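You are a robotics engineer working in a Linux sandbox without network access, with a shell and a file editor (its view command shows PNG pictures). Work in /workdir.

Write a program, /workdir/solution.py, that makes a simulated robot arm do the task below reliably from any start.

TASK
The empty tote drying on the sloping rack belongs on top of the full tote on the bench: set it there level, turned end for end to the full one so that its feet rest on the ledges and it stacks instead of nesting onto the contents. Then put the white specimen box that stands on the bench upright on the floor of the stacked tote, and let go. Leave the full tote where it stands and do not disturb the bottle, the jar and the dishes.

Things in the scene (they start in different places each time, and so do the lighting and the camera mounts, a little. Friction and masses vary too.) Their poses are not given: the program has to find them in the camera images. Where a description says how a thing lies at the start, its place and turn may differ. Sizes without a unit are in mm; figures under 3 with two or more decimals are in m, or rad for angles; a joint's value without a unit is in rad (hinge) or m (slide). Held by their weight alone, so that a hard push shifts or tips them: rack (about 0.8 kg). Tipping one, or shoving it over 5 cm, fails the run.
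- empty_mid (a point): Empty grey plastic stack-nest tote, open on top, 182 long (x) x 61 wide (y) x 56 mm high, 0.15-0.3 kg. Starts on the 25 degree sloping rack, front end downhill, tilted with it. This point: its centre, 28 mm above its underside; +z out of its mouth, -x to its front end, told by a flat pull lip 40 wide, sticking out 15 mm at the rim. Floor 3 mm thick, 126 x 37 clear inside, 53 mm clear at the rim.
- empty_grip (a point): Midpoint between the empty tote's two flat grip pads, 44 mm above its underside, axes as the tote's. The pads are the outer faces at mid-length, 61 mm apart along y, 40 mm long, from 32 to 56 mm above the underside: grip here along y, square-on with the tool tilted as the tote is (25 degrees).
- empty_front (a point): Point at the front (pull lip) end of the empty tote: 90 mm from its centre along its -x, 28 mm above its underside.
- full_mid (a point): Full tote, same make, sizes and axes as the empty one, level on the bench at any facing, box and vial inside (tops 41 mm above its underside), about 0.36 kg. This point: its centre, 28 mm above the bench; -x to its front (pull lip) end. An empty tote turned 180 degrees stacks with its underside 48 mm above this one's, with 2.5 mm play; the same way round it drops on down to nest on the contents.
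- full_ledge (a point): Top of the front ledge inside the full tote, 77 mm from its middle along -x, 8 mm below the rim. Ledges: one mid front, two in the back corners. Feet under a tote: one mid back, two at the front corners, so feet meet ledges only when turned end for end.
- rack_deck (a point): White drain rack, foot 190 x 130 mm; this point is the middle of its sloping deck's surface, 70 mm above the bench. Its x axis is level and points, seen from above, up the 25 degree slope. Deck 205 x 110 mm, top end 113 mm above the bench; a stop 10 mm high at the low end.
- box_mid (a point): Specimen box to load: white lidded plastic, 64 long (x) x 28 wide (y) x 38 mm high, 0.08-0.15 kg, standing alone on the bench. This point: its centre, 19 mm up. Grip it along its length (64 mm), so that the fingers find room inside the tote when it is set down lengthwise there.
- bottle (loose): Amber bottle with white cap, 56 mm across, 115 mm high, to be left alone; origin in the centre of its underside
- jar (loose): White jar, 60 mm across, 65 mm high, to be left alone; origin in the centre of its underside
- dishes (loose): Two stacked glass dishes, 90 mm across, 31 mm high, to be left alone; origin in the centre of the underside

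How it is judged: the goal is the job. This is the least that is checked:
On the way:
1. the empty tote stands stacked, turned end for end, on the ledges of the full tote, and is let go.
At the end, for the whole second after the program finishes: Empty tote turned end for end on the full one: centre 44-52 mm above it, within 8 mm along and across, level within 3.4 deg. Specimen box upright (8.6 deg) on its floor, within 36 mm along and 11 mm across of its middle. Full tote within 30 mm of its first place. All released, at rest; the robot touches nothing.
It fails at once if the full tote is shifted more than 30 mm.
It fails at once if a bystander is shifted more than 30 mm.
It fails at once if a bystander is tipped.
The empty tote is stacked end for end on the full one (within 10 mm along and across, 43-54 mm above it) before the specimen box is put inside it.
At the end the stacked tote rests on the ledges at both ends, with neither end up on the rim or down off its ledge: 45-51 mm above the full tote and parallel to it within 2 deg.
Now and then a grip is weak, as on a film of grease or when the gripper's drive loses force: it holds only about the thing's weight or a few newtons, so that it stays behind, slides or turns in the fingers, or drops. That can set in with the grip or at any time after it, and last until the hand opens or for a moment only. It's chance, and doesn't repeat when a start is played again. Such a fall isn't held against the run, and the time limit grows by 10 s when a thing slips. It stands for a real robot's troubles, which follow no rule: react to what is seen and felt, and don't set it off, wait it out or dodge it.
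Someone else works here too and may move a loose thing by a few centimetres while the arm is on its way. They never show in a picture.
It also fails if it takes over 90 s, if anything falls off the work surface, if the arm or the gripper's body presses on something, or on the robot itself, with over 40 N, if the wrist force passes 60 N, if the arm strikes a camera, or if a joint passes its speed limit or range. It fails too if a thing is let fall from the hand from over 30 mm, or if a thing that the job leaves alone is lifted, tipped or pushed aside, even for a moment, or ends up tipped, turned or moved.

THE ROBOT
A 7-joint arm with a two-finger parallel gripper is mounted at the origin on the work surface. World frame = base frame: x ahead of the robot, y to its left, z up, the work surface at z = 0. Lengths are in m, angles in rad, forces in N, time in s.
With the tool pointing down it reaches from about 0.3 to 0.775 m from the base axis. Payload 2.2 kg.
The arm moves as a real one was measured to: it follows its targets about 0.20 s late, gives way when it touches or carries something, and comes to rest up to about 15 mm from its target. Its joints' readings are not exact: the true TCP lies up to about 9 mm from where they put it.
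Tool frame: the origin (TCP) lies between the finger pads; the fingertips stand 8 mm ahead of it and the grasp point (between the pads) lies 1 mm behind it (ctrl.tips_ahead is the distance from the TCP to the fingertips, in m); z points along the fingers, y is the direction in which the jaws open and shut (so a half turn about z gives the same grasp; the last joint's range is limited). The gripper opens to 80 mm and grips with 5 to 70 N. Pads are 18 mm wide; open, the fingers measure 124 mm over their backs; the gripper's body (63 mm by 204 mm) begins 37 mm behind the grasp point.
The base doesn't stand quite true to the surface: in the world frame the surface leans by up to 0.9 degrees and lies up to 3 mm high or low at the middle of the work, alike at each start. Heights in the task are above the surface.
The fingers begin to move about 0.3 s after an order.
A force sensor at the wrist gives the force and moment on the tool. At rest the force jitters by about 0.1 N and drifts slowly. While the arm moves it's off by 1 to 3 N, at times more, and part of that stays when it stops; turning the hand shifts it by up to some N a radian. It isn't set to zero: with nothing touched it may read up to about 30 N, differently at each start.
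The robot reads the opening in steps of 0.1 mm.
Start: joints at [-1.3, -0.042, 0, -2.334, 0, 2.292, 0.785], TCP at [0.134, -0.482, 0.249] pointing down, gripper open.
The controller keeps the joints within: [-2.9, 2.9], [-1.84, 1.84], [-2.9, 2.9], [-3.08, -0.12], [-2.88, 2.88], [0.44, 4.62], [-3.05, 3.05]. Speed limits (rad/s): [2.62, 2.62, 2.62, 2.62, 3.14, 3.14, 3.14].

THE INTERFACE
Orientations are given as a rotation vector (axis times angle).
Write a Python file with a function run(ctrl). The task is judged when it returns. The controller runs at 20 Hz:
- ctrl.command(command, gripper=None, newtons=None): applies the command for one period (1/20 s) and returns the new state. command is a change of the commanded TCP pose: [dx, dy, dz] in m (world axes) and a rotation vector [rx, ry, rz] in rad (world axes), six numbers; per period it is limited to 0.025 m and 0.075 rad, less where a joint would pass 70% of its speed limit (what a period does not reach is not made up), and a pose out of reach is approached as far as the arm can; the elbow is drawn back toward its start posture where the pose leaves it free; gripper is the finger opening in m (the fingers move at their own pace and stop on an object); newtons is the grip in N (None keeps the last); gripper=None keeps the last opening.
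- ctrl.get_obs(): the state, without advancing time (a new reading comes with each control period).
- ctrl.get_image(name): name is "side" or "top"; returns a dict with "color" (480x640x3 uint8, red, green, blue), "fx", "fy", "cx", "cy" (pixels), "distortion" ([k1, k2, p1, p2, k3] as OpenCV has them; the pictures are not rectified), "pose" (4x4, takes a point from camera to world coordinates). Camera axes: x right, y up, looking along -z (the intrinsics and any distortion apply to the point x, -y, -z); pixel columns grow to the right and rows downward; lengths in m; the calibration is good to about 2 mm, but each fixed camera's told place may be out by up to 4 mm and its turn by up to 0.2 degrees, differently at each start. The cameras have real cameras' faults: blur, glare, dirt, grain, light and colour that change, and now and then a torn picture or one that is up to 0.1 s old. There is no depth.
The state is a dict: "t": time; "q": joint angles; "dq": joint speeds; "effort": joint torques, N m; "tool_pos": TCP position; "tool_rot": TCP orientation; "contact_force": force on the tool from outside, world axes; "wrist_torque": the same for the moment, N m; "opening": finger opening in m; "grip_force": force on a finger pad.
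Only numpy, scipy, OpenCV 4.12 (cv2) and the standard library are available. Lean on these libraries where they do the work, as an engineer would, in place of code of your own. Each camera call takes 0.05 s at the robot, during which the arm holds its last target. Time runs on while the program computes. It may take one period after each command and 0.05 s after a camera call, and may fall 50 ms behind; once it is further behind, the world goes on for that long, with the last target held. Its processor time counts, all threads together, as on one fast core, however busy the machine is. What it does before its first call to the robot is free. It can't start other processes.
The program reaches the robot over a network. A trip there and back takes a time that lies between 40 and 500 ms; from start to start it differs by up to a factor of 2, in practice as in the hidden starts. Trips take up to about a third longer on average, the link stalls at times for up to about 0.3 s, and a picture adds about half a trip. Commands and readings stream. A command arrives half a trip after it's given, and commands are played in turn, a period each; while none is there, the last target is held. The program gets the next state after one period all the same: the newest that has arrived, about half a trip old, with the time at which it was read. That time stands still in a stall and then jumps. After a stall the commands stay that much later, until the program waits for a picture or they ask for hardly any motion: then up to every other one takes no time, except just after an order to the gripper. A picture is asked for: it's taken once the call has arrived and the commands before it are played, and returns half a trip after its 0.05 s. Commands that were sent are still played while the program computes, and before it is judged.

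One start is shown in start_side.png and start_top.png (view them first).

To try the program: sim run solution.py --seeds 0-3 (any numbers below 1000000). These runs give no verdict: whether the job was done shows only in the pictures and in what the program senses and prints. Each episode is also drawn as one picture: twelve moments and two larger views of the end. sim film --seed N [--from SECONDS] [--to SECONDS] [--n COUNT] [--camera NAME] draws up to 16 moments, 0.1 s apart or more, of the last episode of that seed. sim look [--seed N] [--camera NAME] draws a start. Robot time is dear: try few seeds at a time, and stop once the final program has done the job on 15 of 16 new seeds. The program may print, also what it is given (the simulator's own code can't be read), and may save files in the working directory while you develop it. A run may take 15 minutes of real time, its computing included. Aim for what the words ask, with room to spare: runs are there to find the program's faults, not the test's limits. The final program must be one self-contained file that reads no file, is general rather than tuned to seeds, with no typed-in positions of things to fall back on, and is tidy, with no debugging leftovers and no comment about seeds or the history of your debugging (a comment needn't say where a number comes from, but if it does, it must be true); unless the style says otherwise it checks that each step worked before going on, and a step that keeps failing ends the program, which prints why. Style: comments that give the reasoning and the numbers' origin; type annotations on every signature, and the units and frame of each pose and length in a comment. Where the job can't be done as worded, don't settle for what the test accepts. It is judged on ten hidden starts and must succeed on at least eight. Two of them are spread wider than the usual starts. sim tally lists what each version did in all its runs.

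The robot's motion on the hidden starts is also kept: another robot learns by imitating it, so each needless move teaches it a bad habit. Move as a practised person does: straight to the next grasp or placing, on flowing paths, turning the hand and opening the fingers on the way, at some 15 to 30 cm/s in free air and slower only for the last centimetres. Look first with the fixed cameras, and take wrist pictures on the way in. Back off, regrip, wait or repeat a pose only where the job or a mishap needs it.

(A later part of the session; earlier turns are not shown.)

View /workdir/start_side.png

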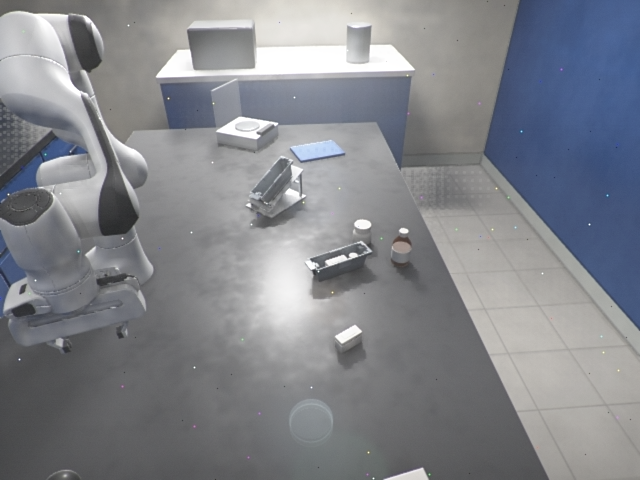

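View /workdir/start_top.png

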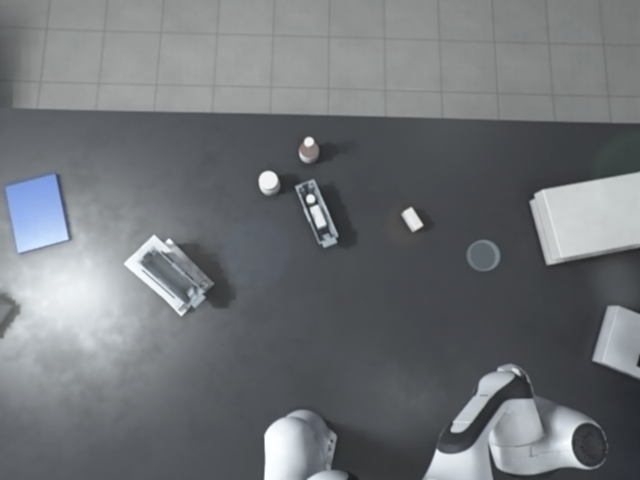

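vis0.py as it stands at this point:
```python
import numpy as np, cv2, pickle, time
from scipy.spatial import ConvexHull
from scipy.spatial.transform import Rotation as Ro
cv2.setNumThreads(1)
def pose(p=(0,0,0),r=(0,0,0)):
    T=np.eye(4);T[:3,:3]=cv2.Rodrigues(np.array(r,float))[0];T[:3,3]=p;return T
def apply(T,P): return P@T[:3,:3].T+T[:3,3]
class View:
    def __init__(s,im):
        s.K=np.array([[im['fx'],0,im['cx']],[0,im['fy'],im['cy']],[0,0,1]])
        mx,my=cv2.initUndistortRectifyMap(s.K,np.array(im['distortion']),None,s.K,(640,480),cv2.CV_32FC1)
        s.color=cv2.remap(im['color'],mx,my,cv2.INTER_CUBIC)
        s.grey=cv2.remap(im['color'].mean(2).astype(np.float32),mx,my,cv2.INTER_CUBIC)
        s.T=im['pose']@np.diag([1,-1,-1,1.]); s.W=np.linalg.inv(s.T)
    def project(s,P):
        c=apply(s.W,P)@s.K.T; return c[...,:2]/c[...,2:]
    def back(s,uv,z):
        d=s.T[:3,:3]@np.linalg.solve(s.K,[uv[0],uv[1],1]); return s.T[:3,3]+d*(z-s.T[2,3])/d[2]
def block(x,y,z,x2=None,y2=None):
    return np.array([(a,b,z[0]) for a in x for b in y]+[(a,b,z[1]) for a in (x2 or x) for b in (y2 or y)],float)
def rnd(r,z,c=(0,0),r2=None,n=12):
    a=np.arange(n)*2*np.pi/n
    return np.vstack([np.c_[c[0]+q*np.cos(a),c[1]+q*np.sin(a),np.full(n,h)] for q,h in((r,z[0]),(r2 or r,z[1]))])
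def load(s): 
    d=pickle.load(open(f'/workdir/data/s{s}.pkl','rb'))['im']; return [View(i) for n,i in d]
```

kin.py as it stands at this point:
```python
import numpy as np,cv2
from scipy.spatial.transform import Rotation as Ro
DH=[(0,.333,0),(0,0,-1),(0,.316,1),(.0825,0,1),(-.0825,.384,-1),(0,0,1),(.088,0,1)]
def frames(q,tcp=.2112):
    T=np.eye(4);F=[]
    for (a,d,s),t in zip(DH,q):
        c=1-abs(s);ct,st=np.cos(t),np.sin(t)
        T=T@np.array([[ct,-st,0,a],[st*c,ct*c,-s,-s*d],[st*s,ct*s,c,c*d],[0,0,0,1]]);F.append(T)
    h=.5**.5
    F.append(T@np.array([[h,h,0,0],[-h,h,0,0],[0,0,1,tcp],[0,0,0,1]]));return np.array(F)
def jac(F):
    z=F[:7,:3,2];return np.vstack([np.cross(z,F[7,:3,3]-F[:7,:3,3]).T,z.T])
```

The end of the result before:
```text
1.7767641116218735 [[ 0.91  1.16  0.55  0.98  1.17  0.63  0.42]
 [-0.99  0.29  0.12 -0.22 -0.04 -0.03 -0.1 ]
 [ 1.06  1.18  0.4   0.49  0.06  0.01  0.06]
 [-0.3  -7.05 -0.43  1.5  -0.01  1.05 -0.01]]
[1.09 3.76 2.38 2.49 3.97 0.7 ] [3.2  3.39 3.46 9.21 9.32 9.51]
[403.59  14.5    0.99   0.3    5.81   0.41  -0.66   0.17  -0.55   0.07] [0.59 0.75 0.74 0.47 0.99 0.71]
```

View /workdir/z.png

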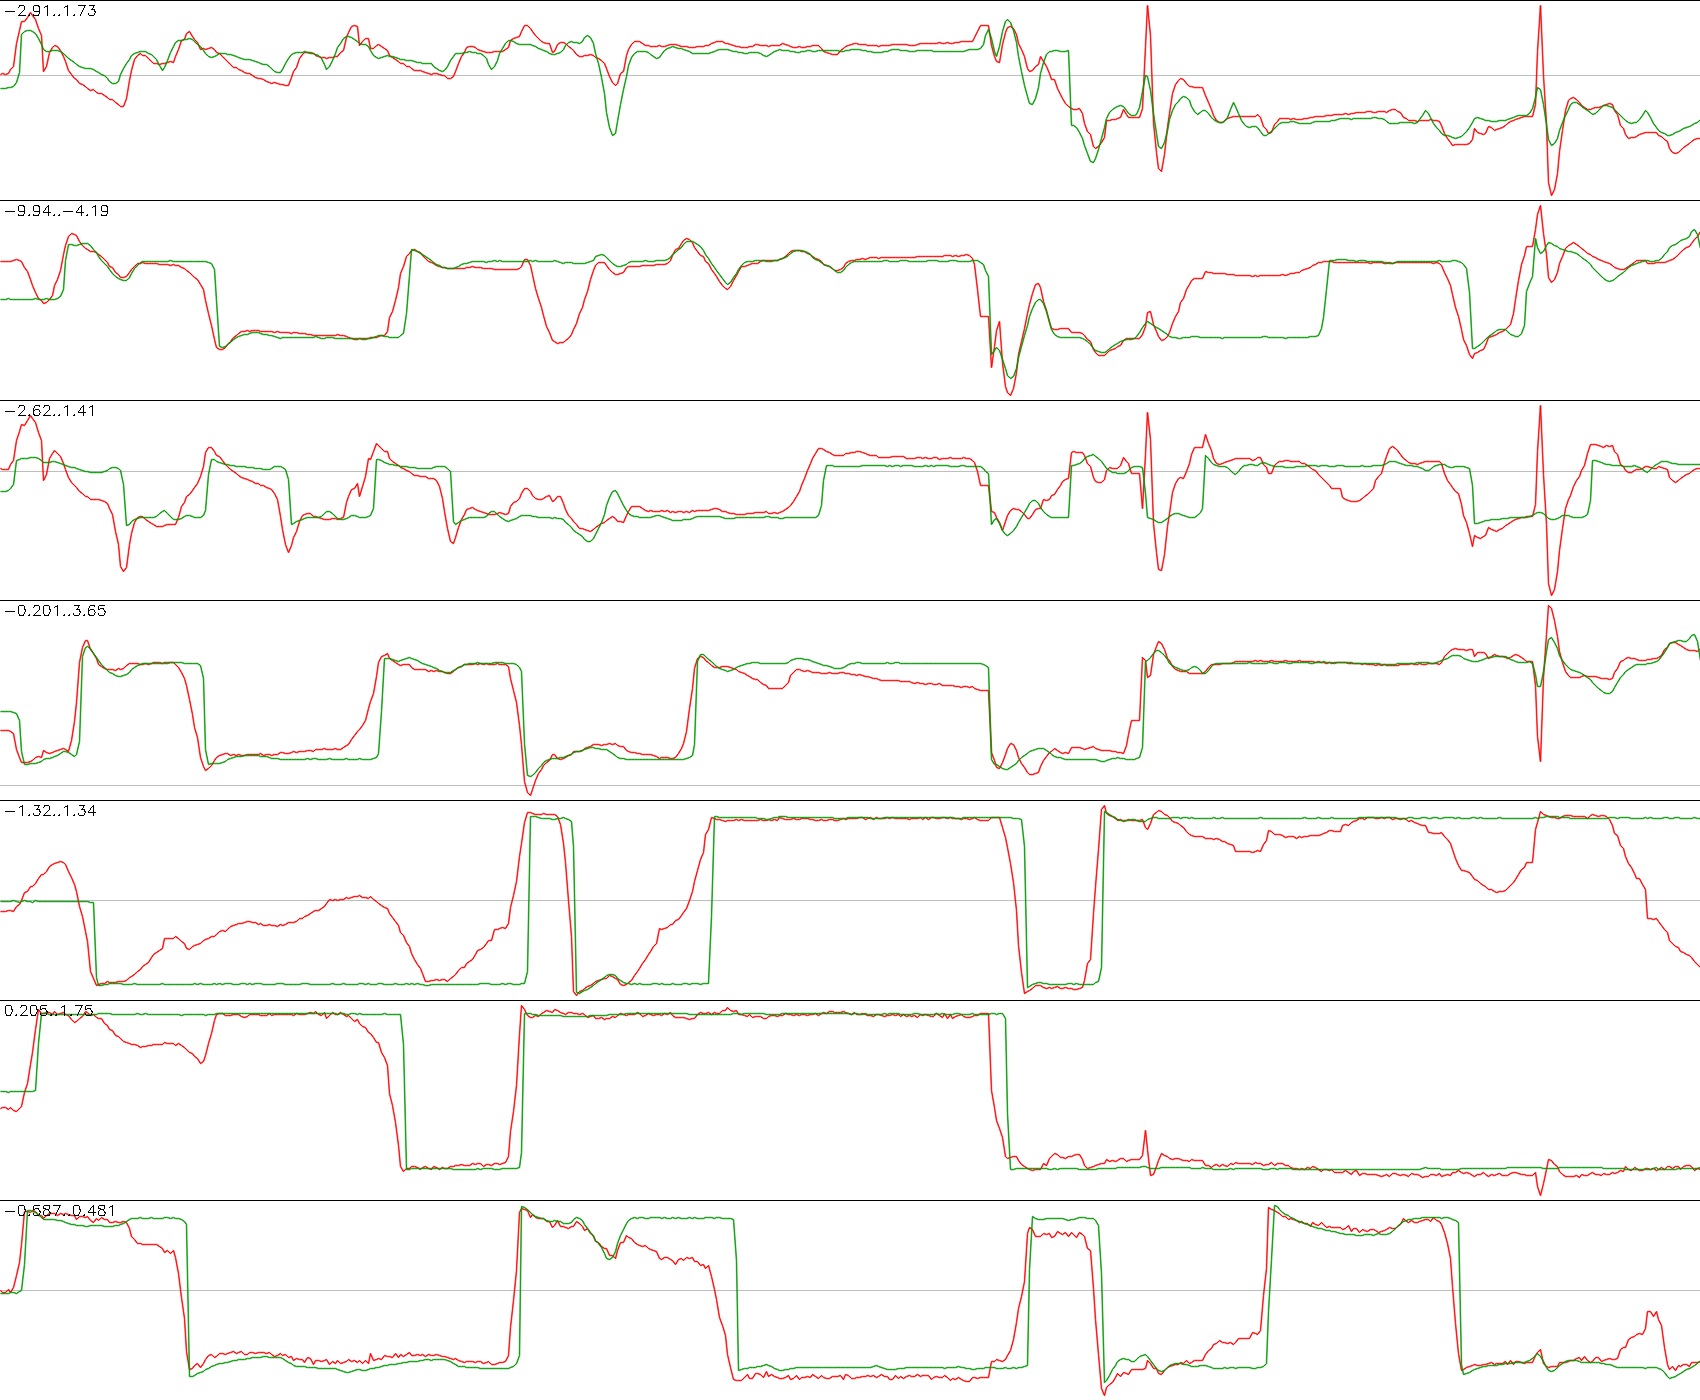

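```bash
cd /workdir; cat > vis1.py <<'E'
from vis0 import *
from kin import frames,jac
class Shape:
    def __init__(s,*parts):
        s.faces=[];cl={};N=[];s.tone=[];s.cls=[];V=[];n0=0
        for tone,P in parts:
            P=P/1000;seen=[]
            for e in ConvexHull(P).equations:
                if any(np.abs(e-f).max()<1e-5 for f in seen):continue
                seen.append(e);k=np.flatnonzero(np.abs(P@e[:3]+e[3])<1e-7);d=P[k]-P[k].mean(0)
                s.faces.append(n0+k[np.argsort(np.arctan2(np.cross(d[0],d)@e[:3],d@d[0]))]);N.append(e)
                s.cls.append(cl.setdefault((tone,*np.round(e[:3]*4),round(e@[*P[k].mean(0),0]*0+e[3]*200)),len(cl)));s.tone.append(tone)
            V.append(P);n0+=len(P)
        s.V=np.vstack(V);s.N=np.array(N);s.n=len(cl);s.cls=np.array(s.cls);s.tone=np.array(s.tone)
def both(P): return [P,P*[1,-1,1]]
TP=dict(w0=21.,w1=29.,wi=26.5,l0=82.,l1=91.,li=88.,b0=66.,b1=73.,n0=12.,n1=6.,f0=4.,f1=12.,lipt=3.,st=83.,sy=12.,cy=13.,lg=70.,py=26.)
def tote_parts(w0,w1,wi,l0,l1,li,b0,b1,n0,n1,f0,f1,lipt,st,sy,cy,lg,py):
    W=lambda z:w0+(w1-w0)*z/56;Wi=lambda z:18.5+(wi-18.5)*(z-3)/53;Ln=lambda z:l0+(l1-l0)*z/56;t=l1-li
    P=[block((-b0,b0),(-w0,w0),(0,3))]
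    P+=both(block((-l0,b0),(Wi(0),w0),(0,48),(-Ln(48),b1),(Wi(48),W(48))))
    P+=both(block((-Ln(48),Ln(48)),(Wi(48),W(48)),(48,56),(-l1,l1),(wi,w1)))
    P+=both(block((-20,20),(py-1,30.5),(32,56),None,(py,30.5)))
    e=block((Ln(48)-t,Ln(48)),(-W(48),W(48)),(48,56),(li,l1),(-w1,w1));P+=[e,e*[-1,1,1]]
    P+=[block((-106,-l1),(-20,20),(56-lipt,56))]
    P+=both(block((-l0,-l0+t),(n0,w0),(0,48),(-Ln(48),-Ln(48)+t),(n1,W(48))))
    P+=both(block((-l0,-63),(n0,n0+3),(0,48),(-Ln(48),-lg),(n1,n1+3)))
    P+=both(block((-l0,-63),(n0,w0),(0,3)))
    P+=[block((-b0,-63),(-n0,n0),(0,48),(-b1,-lg),(-n1,n1)),block((-Ln(48),-lg),(-n1,n1),(45,48)),block((-li,-st),(-sy,sy),(48,56))]
    P+=both(block((63,b0),(f0-2,w0),(0,48),(lg,b1),(f1-2,W(48))))
    P+=both(block((63,l0),(f0-2,f0),(0,48),(lg,Ln(48)),(f1-2,f1)))
    P+=[block((l0-t,l0),(-f0,f0),(0,48),(Ln(48)-t,Ln(48)),(-f1,f1))]
    P+=both(block((lg,Ln(48)),(f1,W(48)),(45,48)))+both(block((st,li),(cy,wi),(48,56)))
    return [(.55,p) for p in P]
def render(v,bodies,roi,ss=3):
    x0,y0,w,h=roi;ids=np.zeros((h*ss,w*ss),np.int32);zb=np.zeros(ids.shape,np.float32)
    A=np.array([[ss,0,ss*(.5-x0)-.5],[0,ss,ss*(.5-y0)-.5],[0,0,1]])@v.K;Ai=np.linalg.inv(A)
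    U=np.arange(w*ss,dtype=np.float32);Vv=np.arange(h*ss,dtype=np.float32)[:,None]
    own=[-1];tone=[.3]
    for b,(sh,T) in enumerate(bodies):
        C=v.W@T;p=apply(C,sh.V)@A.T;p=np.round(p[:,:2]/p[:,2:]*16).astype(np.int32)
        n=sh.N[:,:3]@C[:3,:3].T;d=sh.N[:,3]-n@C[:3,3];co=(-n@Ai/d[:,None]).astype(np.float32)
        base=len(own);own+=[b]*sh.n;t=np.zeros(sh.n);t[sh.cls]=sh.tone*(.55+.45*np.maximum(sh.N[:,:3]@T[2,:3],0));tone+=list(t)
        for f in np.flatnonzero(d>.02):
            q=p[sh.faces[f]];a,c,e,g=cv2.boundingRect(q>>4);e=min(a+e+1,w*ss);g=min(c+g+1,h*ss);a=max(a,0);c=max(c,0)
            if e<=a or g<=c:continue
            m=np.zeros((g-c,e-a),np.uint8);cv2.fillConvexPoly(m,q-(a*16,c*16),1,8,4)
            z=co[f,0]*U[a:e]+(co[f,1]*Vv[c:g]+co[f,2]);np.minimum(z,zmax(sh,C,f),out=z) if 0 else 0
            m=m.view(bool)&(z>zb[c:g,a:e]);np.copyto(zb[c:g,a:e],z,where=m);np.copyto(ids[c:g,a:e],base+sh.cls[f],where=m)
    return ids,zb,np.array(own),np.array(tone)
def roi_of(v,sh,T,m):
    p=v.project(apply(T,sh.V));a=np.clip(np.floor(p.min(0))-m,0,[632,472]).astype(int);b=np.clip(np.ceil(p.max(0))+m,a+8,[640,480]).astype(int);return (*a,*(b-a))
def blur(a,s): return cv2.GaussianBlur(a,(2*int(2.5*s+.5)+1,)*2,s)
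def compare(v,bodies,sig,psf,ign=(),ss=3,roi=None,dbg=False,fixed=None):
    """bodies[0] is fitted"""
    sh,T=bodies[0];roi=roi or roi_of(v,sh,T,int(4+2*sig));x0,y0,w,h=roi
    ids,zb,own,tone=render(v,list(bodies)+list(ign),roi,ss)
    hid=cv2.resize((own[ids]>=len(bodies)).astype(np.float32),(w,h),interpolation=cv2.INTER_AREA)
    used=np.flatnonzero(np.bincount(ids.ravel())>0);used=np.union1d(used[own[used]<len(bodies)],[0]);K=len(used)
    lut=np.zeros(len(own),np.int32);lut[used]=np.arange(K)
    pix=(np.arange(h*ss)//ss*w*K)[:,None]+np.arange(w*ss)//ss*K
    M=np.bincount((pix+lut[ids]).ravel(),minlength=h*w*K).astype(np.float32).reshape(h,w,K)/ss**2
    I=v.grey[y0:y0+h,x0:x0+w]
    free=cv2.erode(((M[...,0]>.99)&(hid==0)).astype(np.float32),np.ones((3,3)))
    bg=(blur(I*free,2)+.02*blur(I*free,6)+1e-5*I.mean())/(blur(free,2)+.02*blur(free,6)+1e-5)
    M[...,0]*=bg/100
    M=blur(M,np.hypot(sig,psf)).reshape(h*w,K);Ib=blur(I,sig).ravel()
    mine=cv2.resize(np.where(own[ids]==0,zb,0),(w,h),interpolation=cv2.INTER_NEAREST_EXACT)
    k=2*int(sig+1.5)+1;near=cv2.dilate(mine,np.ones((k,k)));front=cv2.dilate(cv2.resize(zb,(w,h),interpolation=cv2.INTER_NEAREST_EXACT),np.ones((3,3)))
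    ok=(near>0)&(blur(hid,sig+.5)<.05)&(front<near*1.005);ok[[0,-1]]=0;ok[:,[0,-1]]=0
    i=np.flatnonzero(ok) if fixed is None else fixed
    if len(i)<30:return None
    gr=lambda a:np.concatenate([a[i+1]-a[i-1],a[i+w]-a[i-w]])
    B=gr(M);y=gr(Ib);wt=np.ones(len(y),np.float32);pr=np.where(used==0,100,I.mean())
    for it in range(3):
        Bw=B*wt[:,None];a=np.linalg.solve(Bw.T@B+.01*np.eye(K),Bw.T@y+.01*pr).astype(np.float32);r=y-B@a
        sc=1.5*np.median(np.abs(r))+.5;wt=1/(1+(r/(2.4*sc))**2)
    S=(M@a).reshape(h,w);gy,gx=np.gradient(S)
    u,vv=i%w+x0,i//w+y0;Z=1/np.maximum(near.ravel()[i],.5);ray=np.c_[(u-v.K[0,2])/v.K[0,0],(vv-v.K[1,2])/v.K[1,1],np.ones(len(i))]
    arm=apply(v.T,ray*Z[:,None])-T[:3,3];R=v.W[:3,:3];f=v.K[0,0]/Z[:,None]
    du=f*(R[0]-ray[:,:1]*R[2]);dv=f*(R[1]-ray[:,1:2]*R[2])
    D=-(gr(gx.ravel())[:,None]*np.tile(np.c_[du,np.cross(arm,du)],(2,1))+gr(gy.ravel())[:,None]*np.tile(np.c_[dv,np.cross(arm,dv)],(2,1)))
    Bw=B*wt[:,None];D-=B@np.linalg.solve(Bw.T@B+.01*np.eye(K),Bw.T@D)
    Dw=D*(wt/sc**2/(4*np.pi*(sig*sig+psf*psf)))[:,None]
    out=dict(H=Dw.T@D,g=Dw.T@r,score=1-np.abs(r).sum()/np.abs(y).sum(),r=r,i=i,roi=roi,sc=sc)
    if dbg:
        S=(cv2.GaussianBlur(S,(1,1),0));out['img']=np.vstack([Ib.reshape(h,w),S,np.where(ok,128+2*(Ib.reshape(h,w)-S),0)]).clip(0,255).astype(np.uint8)
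    return out
def nudge(T,x):
    T=T.copy();T[:3,:3]=cv2.Rodrigues(x[3:])[0]@T[:3,:3];T[:3,3]+=x[:3];return T
def diff(T,T0): return np.r_[T[:3,3]-T0[:3,3],cv2.Rodrigues(T[:3,:3]@T0[:3,:3].T)[0].ravel()]
PSF=lambda v:.8 if v.T[2,3]>1 else .4
def fit(vs,sh,T,sd,others=(),ign=(),sigs=(2,2,1.4,1.4,.8,.8,.8,.8)):
    T0=T;P=np.diag(1/np.array(sd)**2)
    for s in sigs:
        H=P.copy();g=-P@diff(T,T0);C=[compare(v,[(sh,T),*others],s,PSF(v),ign) for v in vs]
        for c in C:
            if c:H+=c['H'];g+=c['g']
        T=nudge(T,np.linalg.solve(H,g))
    return T,C
def mosaic(J,n,f,fn='z.png'):
    h=max(j.shape[0] for j in J);w=max(j.shape[1] for j in J);J=[np.pad(j,((0,h-j.shape[0]),(0,w-j.shape[1]))+((0,0),)*(j.ndim-2)) for j in J];J+=[J[0]*0]*(-len(J)%n)
    cv2.imwrite(fn,cv2.resize(np.vstack([np.hstack(J[i:i+n]) for i in range(0,len(J),n)]),None,fx=f,fy=f,interpolation=cv2.INTER_CUBIC))
HANDB=Shape((1,block((-33,33),(-106,106),(-135,-75))),(1,block((-33,33),(-106,106),(-75,-36),(-22,22))),*[(1,p) for p in both(block((-12,12),(33,58),(-38,10),(-10,10),(30,46)))])
E
cat > t1.py <<'E'
from vis1 import *
np.set_printoptions(suppress=True,linewidth=200,precision=2)
L,I=pickle.load(open('data/ex1.pkl','rb'))
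sh=Shape(*tote_parts(**TP));print(len(sh.faces),sh.n)
J=[];O=[]
for k in range(9,17):
    v=View(I[k][1]);Hd=frames(I[k][2]['q'])[7];T0=Hd@pose((0,0,.044),(np.pi,0,0))
    t=time.time();T,C=fit([v],sh,T0,[.01]*3+[.03]*3,ign=[(HANDB,Hd)],sigs=(4,4,4,3,3,2,2,1.4,1.4,.8,.8,.8,.8));t=time.time()-t
    print(k,round(t,2),diff(T,T0)*1e3,C[0]['score'],np.sqrt(np.diag(np.linalg.inv(C[0]['H'])))*1e3)
    J.append(compare(v,[(sh,T)],.5,.4,[(HANDB,Hd)],dbg=True)['img']);O.append((k,T))
pickle.dump(O,open('data/close.pkl','wb'))
mosaic(J[2:],3,3)
E
export OPENBLAS_NUM_THREADS=1; python3 t1.py
```

View /workdir/z.png

```text
168 56
9 0.05 [ -5.95  35.06 -13.63  22.38 -18.59  -4.83] 0.5899557 [0.33 1.7  1.02 6.56 4.89 7.97]
10 0.04 [-5.02 27.97 -7.79 13.53  5.55  2.42] 0.49676627 [ 0.99  7.36  6.25 13.    8.17 11.57]
11 0.06 [  0.64  13.72  -0.05   8.44 -17.56  30.27] 0.5812761 [0.22 0.81 0.87 2.77 1.97 1.96]
12 0.11 [  1.14   6.     7.99  49.17 -19.21  46.08] 0.602651 [0.11 0.42 0.38 1.21 1.05 1.34]
13 0.1 [  1.96  11.29   1.73  60.77 -25.59  43.37] 0.51551497 [0.1  0.21 0.16 1.05 1.21 1.76]
14 0.15 [-0.33 15.62 -7.19 50.01 19.67 72.8 ] 0.5314936 [0.04 0.13 0.1  0.92 1.11 1.57]
15 0.22 [ 0.49 11.35 -7.65 52.89 29.65 46.68] 0.45826846 [0.02 0.06 0.04 0.58 0.31 0.43]
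16 0.13 [ -0.62   8.67 -10.53  37.39  35.75  19.96] 0.52604795 [0.03 0.07 0.04 0.44 0.31 0.59]
```

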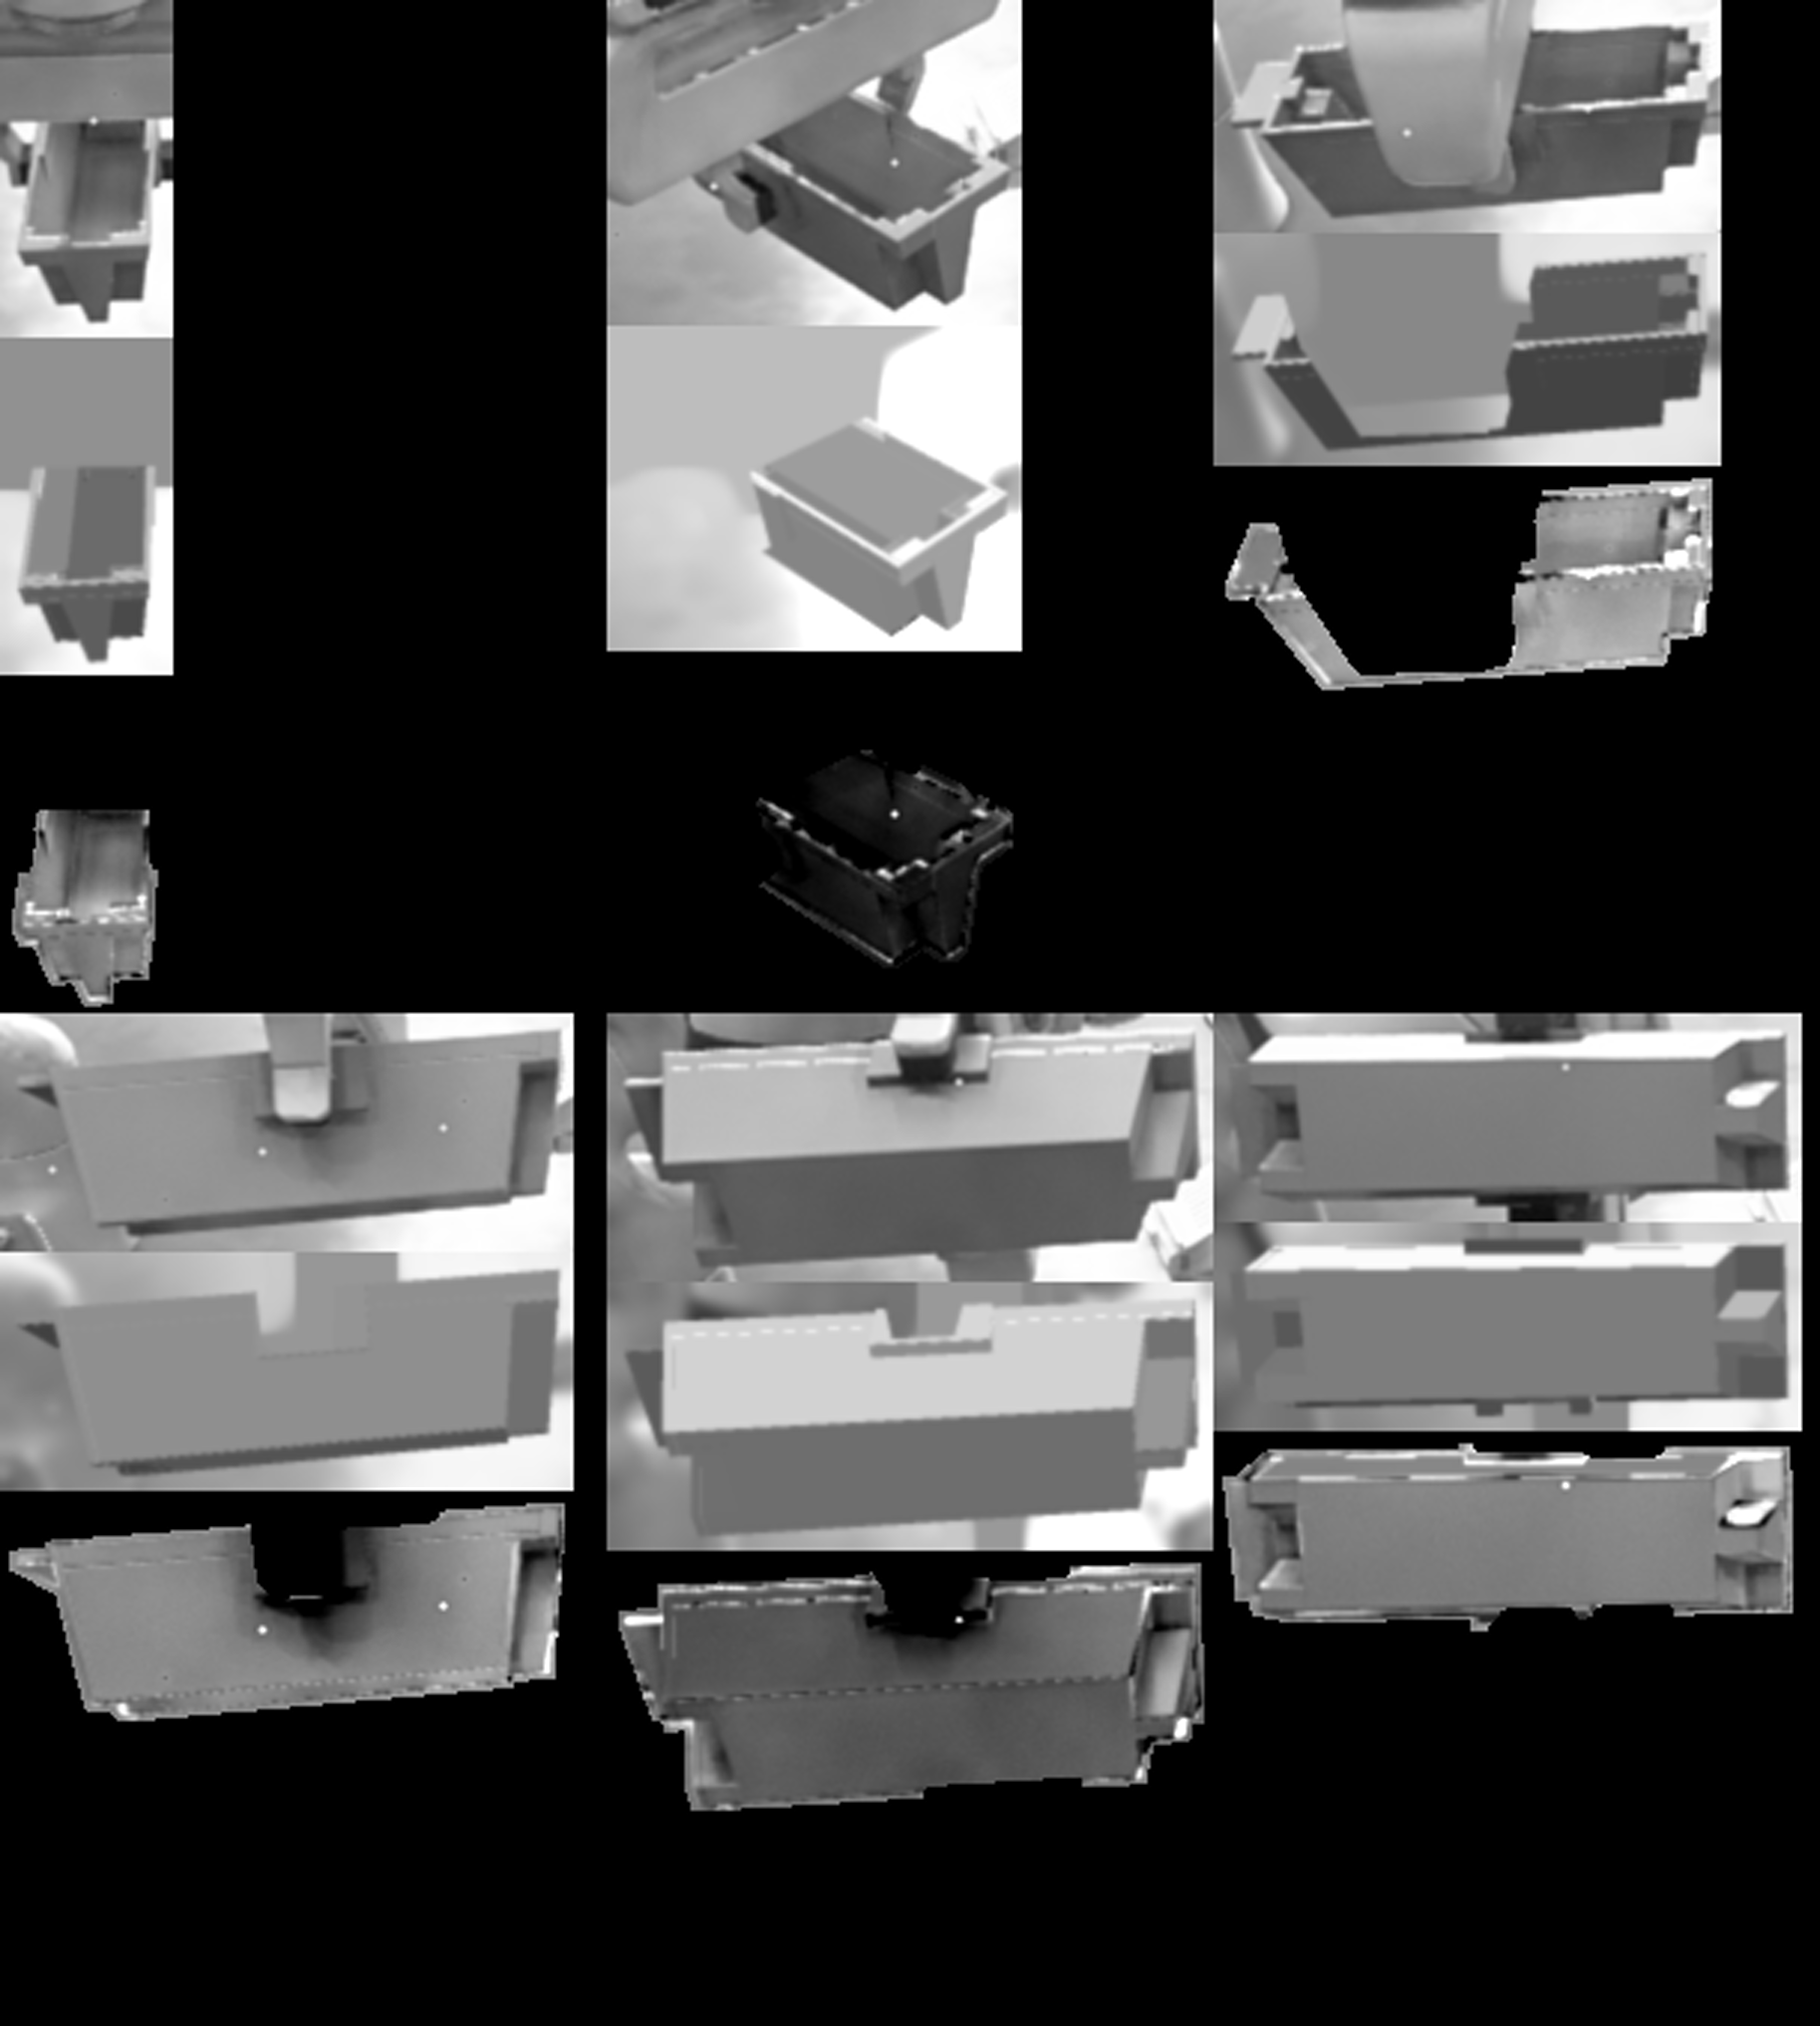

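```bash
cd /workdir; export OPENBLAS_NUM_THREADS=1; python3 - <<'E'
s=open('vis1.py').read()
a=s.index('def render');b=s.index('def roi_of')
s=s[:a]+'''def render(v,bodies,roi,ss=3):
    x0,y0,w,h=roi;w*=ss;h*=ss
    A=np.array([[ss,0,ss*(.5-x0)-.5],[0,ss,ss*(.5-y0)-.5],[0,0,1]])@v.K;Ai=np.linalg.inv(A)
    own=[-1];tone=[.3];buf=np.zeros(w*h,np.int64)
    for b,(sh,T) in enumerate(bodies):
        C=v.W@T;p=apply(C,sh.V)@A.T;p=p[:,:2]/p[:,2:]
        n=sh.N[:,:3]@C[:3,:3].T;d=sh.N[:,3]-n@C[:3,3]
        base=len(own);own+=[b]*sh.n;t=np.zeros(sh.n);t[sh.cls]=sh.tone*(.55+.45*np.maximum(sh.N[:,:3]@T[2,:3],0));tone+=list(t)
        f=np.flatnonzero(d>1e-3);co=-n[f]@Ai/d[f,None];X,Y=p[sh.F[f]].transpose(2,0,1)
        k,row=spans(Y.min(1),Y.max(1),h)
        slope=np.diff(X)/(np.diff(Y)+1e-12);up=Y[k]<=row[:,None];cr=up[:,1:]!=up[:,:-1]
        x=X[k,:-1]+(row[:,None]-Y[k,:-1])*slope[k]
        j,col=spans(np.where(cr,x,w).min(1),np.where(cr,x,0).max(1),w)
        z=(co[k,1]*row+co[k,2])[j]+co[k,0][j]*col
        np.maximum.at(buf,(row*w)[j]+col,(z*1e6).astype(np.int64)*1024+(base+sh.cls[f[k]])[j])
    buf=buf.reshape(h,w)
    return buf&1023,(buf>>10).astype(np.float32)*1e-6,np.array(own),np.array(tone)
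def spans(lo,hi,size):
    lo,hi=(np.clip(np.ceil(a),0,size).astype(int) for a in(lo,hi));n=np.maximum(hi-lo,0);k=np.repeat(np.arange(len(n)),n)
    return k,np.arange(len(k))+(lo-np.cumsum(n)+n)[k]
'''+s[b:]
s=s.replace("s.V=np.vstack(V);","m=max(map(len,s.faces))+1;s.F=np.array([np.r_[f,[f[0]]*(m-len(f))] for f in s.faces]);s.V=np.vstack(V);")
s+='''
def contents(bx=-12,bz=41,vx=44,vr=13.5): return [(1,block((bx-32,bx+32),(-14,14),(3,bz))),(1,rnd(vr,(3,41),(vx,0),n=8))]
SL=pose((0,0,70),(0,-np.radians(25),0))
def rack_parts(): return [(1,apply(SL,block((-102.5,102.5),(-55,55),(-5,0)))),(.8,block((-95,95),(-65,65),(0,5)))]
BOX=Shape((1,block((-32,32),(-14,14),(0,38))))
def flat(x,y,a,z=0): return pose((x,y,z),(0,0,a))
def band(a): return blur(a,1.)-blur(a,6)
def search(v,sh,at,yaws,win,z=0,top=1):
    x0,y0,x1,y1=win;I=band(v.grey)[y0:y1,x0:x1];out=[];c=v.project(np.array([*at,z+.04]))
    for a in yaws:
        T=flat(*at,a,z);roi=roi_of(v,sh,T,4);ids,zb,own,tone=render(v,[(sh,T)],roi,2)
        t=band(cv2.resize(tone[ids].astype(np.float32),roi[2:],interpolation=cv2.INTER_AREA))
        R=cv2.matchTemplate(I,t,cv2.TM_CCOEFF_NORMED)
        for k in range(top):
            _,s,_,l=cv2.minMaxLoc(R);cv2.circle(R,l,15,-1,-1);out.append((s,flat(*v.back(c+l+(x0,y0)-roi[:2],z+.04)[:2],a,z)))
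    return sorted(out,key=lambda o:-o[0])
'''
open('vis1.py','w').write(s)
E
python3 t1.py; cat > t2.py <<'E'
from vis1 import *
np.set_printoptions(suppress=True,linewidth=200,precision=2)
TOTE=Shape(*tote_parts(**TP));FULL=Shape(*tote_parts(**TP),*contents());RACK=Shape(*rack_parts())
ON=SL@pose((-12,0,0));LOADED=Shape(*rack_parts(),*[(t,apply(ON,p)) for t,p in tote_parts(**TP)])
ONm=ON.copy();ONm[:3,3]/=1000
J=[];O={}
for s in range(24):
    v=load(s);t=time.time();win=(90,120,530,380);sd=[.02,.02,.01,.015,.015,.1]
    a=search(v[0],FULL,(.52,-.1),np.radians(range(0,360,10)),win);F,C=fit(v[:1],FULL,a[0][1],[.02,.02,.0001,.001,.001,.1])
    b=search(v[0],LOADED,(.5,.3),np.radians(range(0,360,10)),win);Rk,Cr=fit(v[:1],RACK,b[0][1],[.02,.02,.0001,.001,.001,.1],ign=[(TOTE,b[0][1]@ONm)])
    E,Ce=fit(v[:1],TOTE,Rk@ONm,[.02,.02,.0001,.001,.001,.1],others=[(RACK,Rk)])
    c=[o for o in search(v[0],BOX,(.52,-.1),np.radians(range(0,180,15)),win,top=3) if np.linalg.norm(o[1][:2,3]-F[:2,3])>.05];B,Cb=fit(v[:1],BOX,c[0][1],[.02,.02,.0001,.001,.001,.2])
    t=time.time()-t
    F2,C2=fit(v[:2],FULL,F,sd);E2,Ce2=fit(v[:2],TOTE,E,sd,others=[(RACK,Rk)]);B2,Cb2=fit(v[:2],BOX,B,sd)
    yaw=lambda T:np.arctan2(T[1,0],T[0,0])
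    print(s,round(t,2),np.array([a[0][0],b[0][0],c[0][0]]),np.array([x[0]['score'] for x in(C,Ce,Cb)]+[x[1]['score'] for x in(C2,Ce2,Cb2)]),(np.linalg.inv(Rk)@E)[:3,3]*1e3,round(np.degrees(yaw(E)-yaw(Rk)),1),round(np.degrees(yaw(Rk))),F2[:3,3]*1e3,B2[:3,3]*1e3,E2[2:3,3]*1e3)
    O[s]=(F2,E2,B2,Rk)
    if s<8:
      for w in v[:2]:J+=[compare(w,b,.4,PSF(w),dbg=True)['img'] for b in([(FULL,F2)],[(TOTE,E2),(RACK,Rk)])]
pickle.dump(O,open('data/poses.pkl','wb'));mosaic(J,11,2)
E
python3 t2.py
```

View /workdir/z.png

```text
168 56
9 0.05 [ -6.36  33.03 -12.32  32.03 -18.68  -5.27] 0.5899968 [0.32 1.57 0.95 6.19 4.77 7.68]
10 0.04 [-4.15 26.13 -7.55  7.45  3.36 -7.69] 0.5464194 [ 0.91  6.38  5.43 10.75  6.95 10.63]
11 0.08 [  0.79  12.22  -0.41  -2.87 -21.84  32.8 ] 0.61145866 [0.22 0.76 0.77 1.95 1.82 2.03]
12 0.13 [  1.69   5.35   7.83  43.73 -22.37  42.29] 0.589995 [0.11 0.33 0.32 1.14 0.96 1.21]
13 0.15 [  2.24  10.06   2.46  59.33 -27.73  40.16] 0.518258 [0.1  0.2  0.15 1.06 1.31 1.92]
14 0.21 [ 0.04 14.04 -6.13 46.53 15.49 67.34] 0.5419888 [0.04 0.13 0.1  0.92 1.08 1.53]
15 0.29 [ 0.69 10.39 -7.08 43.3  28.32 46.44] 0.47090632 [0.02 0.06 0.03 0.48 0.3  0.46]
16 0.21 [ -0.63   7.76 -10.16  42.52  34.34  16.2 ] 0.56333256 [0.03 0.07 0.04 0.48 0.32 0.61]
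0 0.4 [0.67 0.66 0.79] [0.41 0.38 0.3  0.1  0.46 0.14] [-4.45  3.8  64.93] -0.6 17 [ 502.83 -240.13   -5.68] [ 229.53 -191.97    3.44] [70.53]
1 0.34 [0.7  0.73 0.95] [0.73 0.35 0.87 0.47 0.38 0.41] [-2.51 -6.61 64.93] -0.5 17 [543.75  61.03  -9.3 ] [ 424.5  -180.33   -8.5 ] [64.95]
2 0.38 [0.77 0.66 0.94] [0.71 0.21 0.84 0.61 0.46 0.67] [-1.98 -0.9  64.93] 0.2 22 [492.61 -65.51  -0.04] [ 614.98 -215.65   -0.08] [70.3]
3 0.38 [0.69 0.67 0.94] [0.75 0.33 0.87 0.69 0.42 0.77] [-1.52  6.54 64.93] 0.4 19 [605.11   7.6   -3.82] [ 539.94 -285.05   -2.73] [64.22]
4 0.36 [0.77 0.61 0.97] [0.79 0.37 0.86 0.67 0.49 0.59] [-1.08 10.59 64.93] 0.2 3 [539.68 -38.92  -6.03] [ 562.95 -202.31   -6.74] [67.11]
5 0.35 [0.65 0.64 0.82] [0.37 0.36 0.48 0.08 0.42 0.34] [-3.01  9.15 64.93] 0.4 1 [463.84  42.83   5.45] [714.37 322.59 -11.1 ] [73.32]
6 0.39 [0.69 0.51 0.72] [0.32 0.51 0.58 0.3  0.45 0.31] [-1.13  8.03 64.93] 0.3 30 [475.41  61.42  -4.39] [ 645.52 -164.53    4.39] [70.73]
7 0.33 [0.77 0.58 0.96] [0.73 0.2  0.88 0.58 0.45 0.23] [-0.52  0.47 64.93] 0.3 34 [ 597.25 -100.35   -1.32] [ 487.11 -141.88   -3.35] [73.18]
8 0.37 [0.75 0.55 0.97] [0.73 0.37 0.89 0.71 0.5  0.6 ] [-4.09  3.78 64.93] 0.3 56 [ 439.26 -166.23   -3.15] [578.96 -96.57  -4.02] [68.71]
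9 0.4 [0.61 0.43 0.93] [0.62 0.29 0.68 0.24 0.28 0.16] [-3.15  7.27 64.93] -0.8 19 [ 632.47 -159.15    7.09] [500.84  70.37   9.5 ] [78.17]
10 0.34 [0.68 0.66 0.76] [0.35 0.34 0.42 0.07 0.48 0.35] [-1.38  5.95 64.93] -0.2 13 [ 542.32 -193.97   -2.16] [700.67 282.12   7.95] [76.22]
11 0.33 [0.69 0.46 0.95] [0.71 0.22 0.84 0.56 0.41 0.46] [-11.78  -8.04  64.93] 0.8 17 [ 431.65 -353.22   -0.01] [439.93 -64.74  -1.22] [70.71]
12 0.35 [0.67 0.62 0.72] [0.27 0.33 0.28 0.27 0.46 0.21] [-2.66 -3.   64.93] -0.4 25 [ 577.12 -233.08   -5.  ] [820.76  29.02  12.39] [73.89]
13 0.36 [0.78 0.66 0.94] [0.76 0.42 0.84 0.21 0.3  0.28] [-5.65  3.89 64.93] 0.0 36 [595.23  22.63  -7.96] [ 459.14 -310.32    2.52] [75.44]
14 0.38 [0.77 0.66 0.96] [0.76 0.41 0.85 0.71 0.34 0.66] [-3.87  0.19 64.93] 0.6 58 [ 441.94 -324.3    -8.17] [579.08  49.15  -7.63] [63.67]
15 0.36 [0.73 0.54 0.97] [0.76 0.18 0.8  0.7  0.49 0.59] [-6.68 -6.14 64.93] -3.5 -7 [ 475.28 -292.92   -5.03] [595.21 -67.04  -3.67] [64.83]
16 0.38 [0.75 0.62 0.94] [0.73 0.26 0.79 0.59 0.38 0.66] [-2.22  3.95 64.93] 0.6 49 [506.97  50.1   -0.5 ] [ 546.58 -330.7    -5.19] [71.16]
17 0.36 [0.68 0.72 0.96] [0.7  0.35 0.88 0.71 0.43 0.67] [-0.63  7.27 64.93] 0.0 30 [ 515.53 -252.27   -7.53] [ 627.32 -140.12   -6.53] [65.4]
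18 0.4 [0.64 0.42 0.76] [0.33 0.32 0.44 0.21 0.46 0.17] [-3.5   6.27 64.93] -0.4 11 [554.54  17.14   1.21] [302.23 509.33   5.6 ] [77.62]
19 0.39 [0.79 0.5  0.98] [0.78 0.23 0.89 0.62 0.44 0.36] [-3.08  5.87 64.93] 0.4 42 [ 477.91 -333.97   -7.68] [489.68  43.29  -6.45] [69.67]
20 0.39 [0.7  0.64 0.74] [0.28 0.22 0.36 0.12 0.46 0.26] [-4.69 -7.2  64.93] -2.6 27 [534.97 -61.07   3.27] [706.88 279.35  -6.11] [64.54]
21 0.37 [0.72 0.74 0.96] [0.74 0.35 0.82 0.11 0.45 0.24] [-4.72  6.38 64.93] -0.2 22 [ 473.87 -344.18   -5.15] [663.22  67.24  -3.21] [65.01]
22 0.37 [0.68 0.66 0.95] [0.67 0.24 0.8  0.63 0.43 0.45] [-1.84  1.46 64.93] 0.5 40 [ 549.72 -155.02   -0.07] [558.88   0.05   3.96] [67.02]
23 0.4 [0.72 0.63 0.94] [0.75 0.3  0.87 0.44 0.34 0.55] [-2.51 -4.51 64.93] -0.2 22 [516.25  70.06  -3.31] [ 565.49 -323.2    -6.82] [69.86]
```

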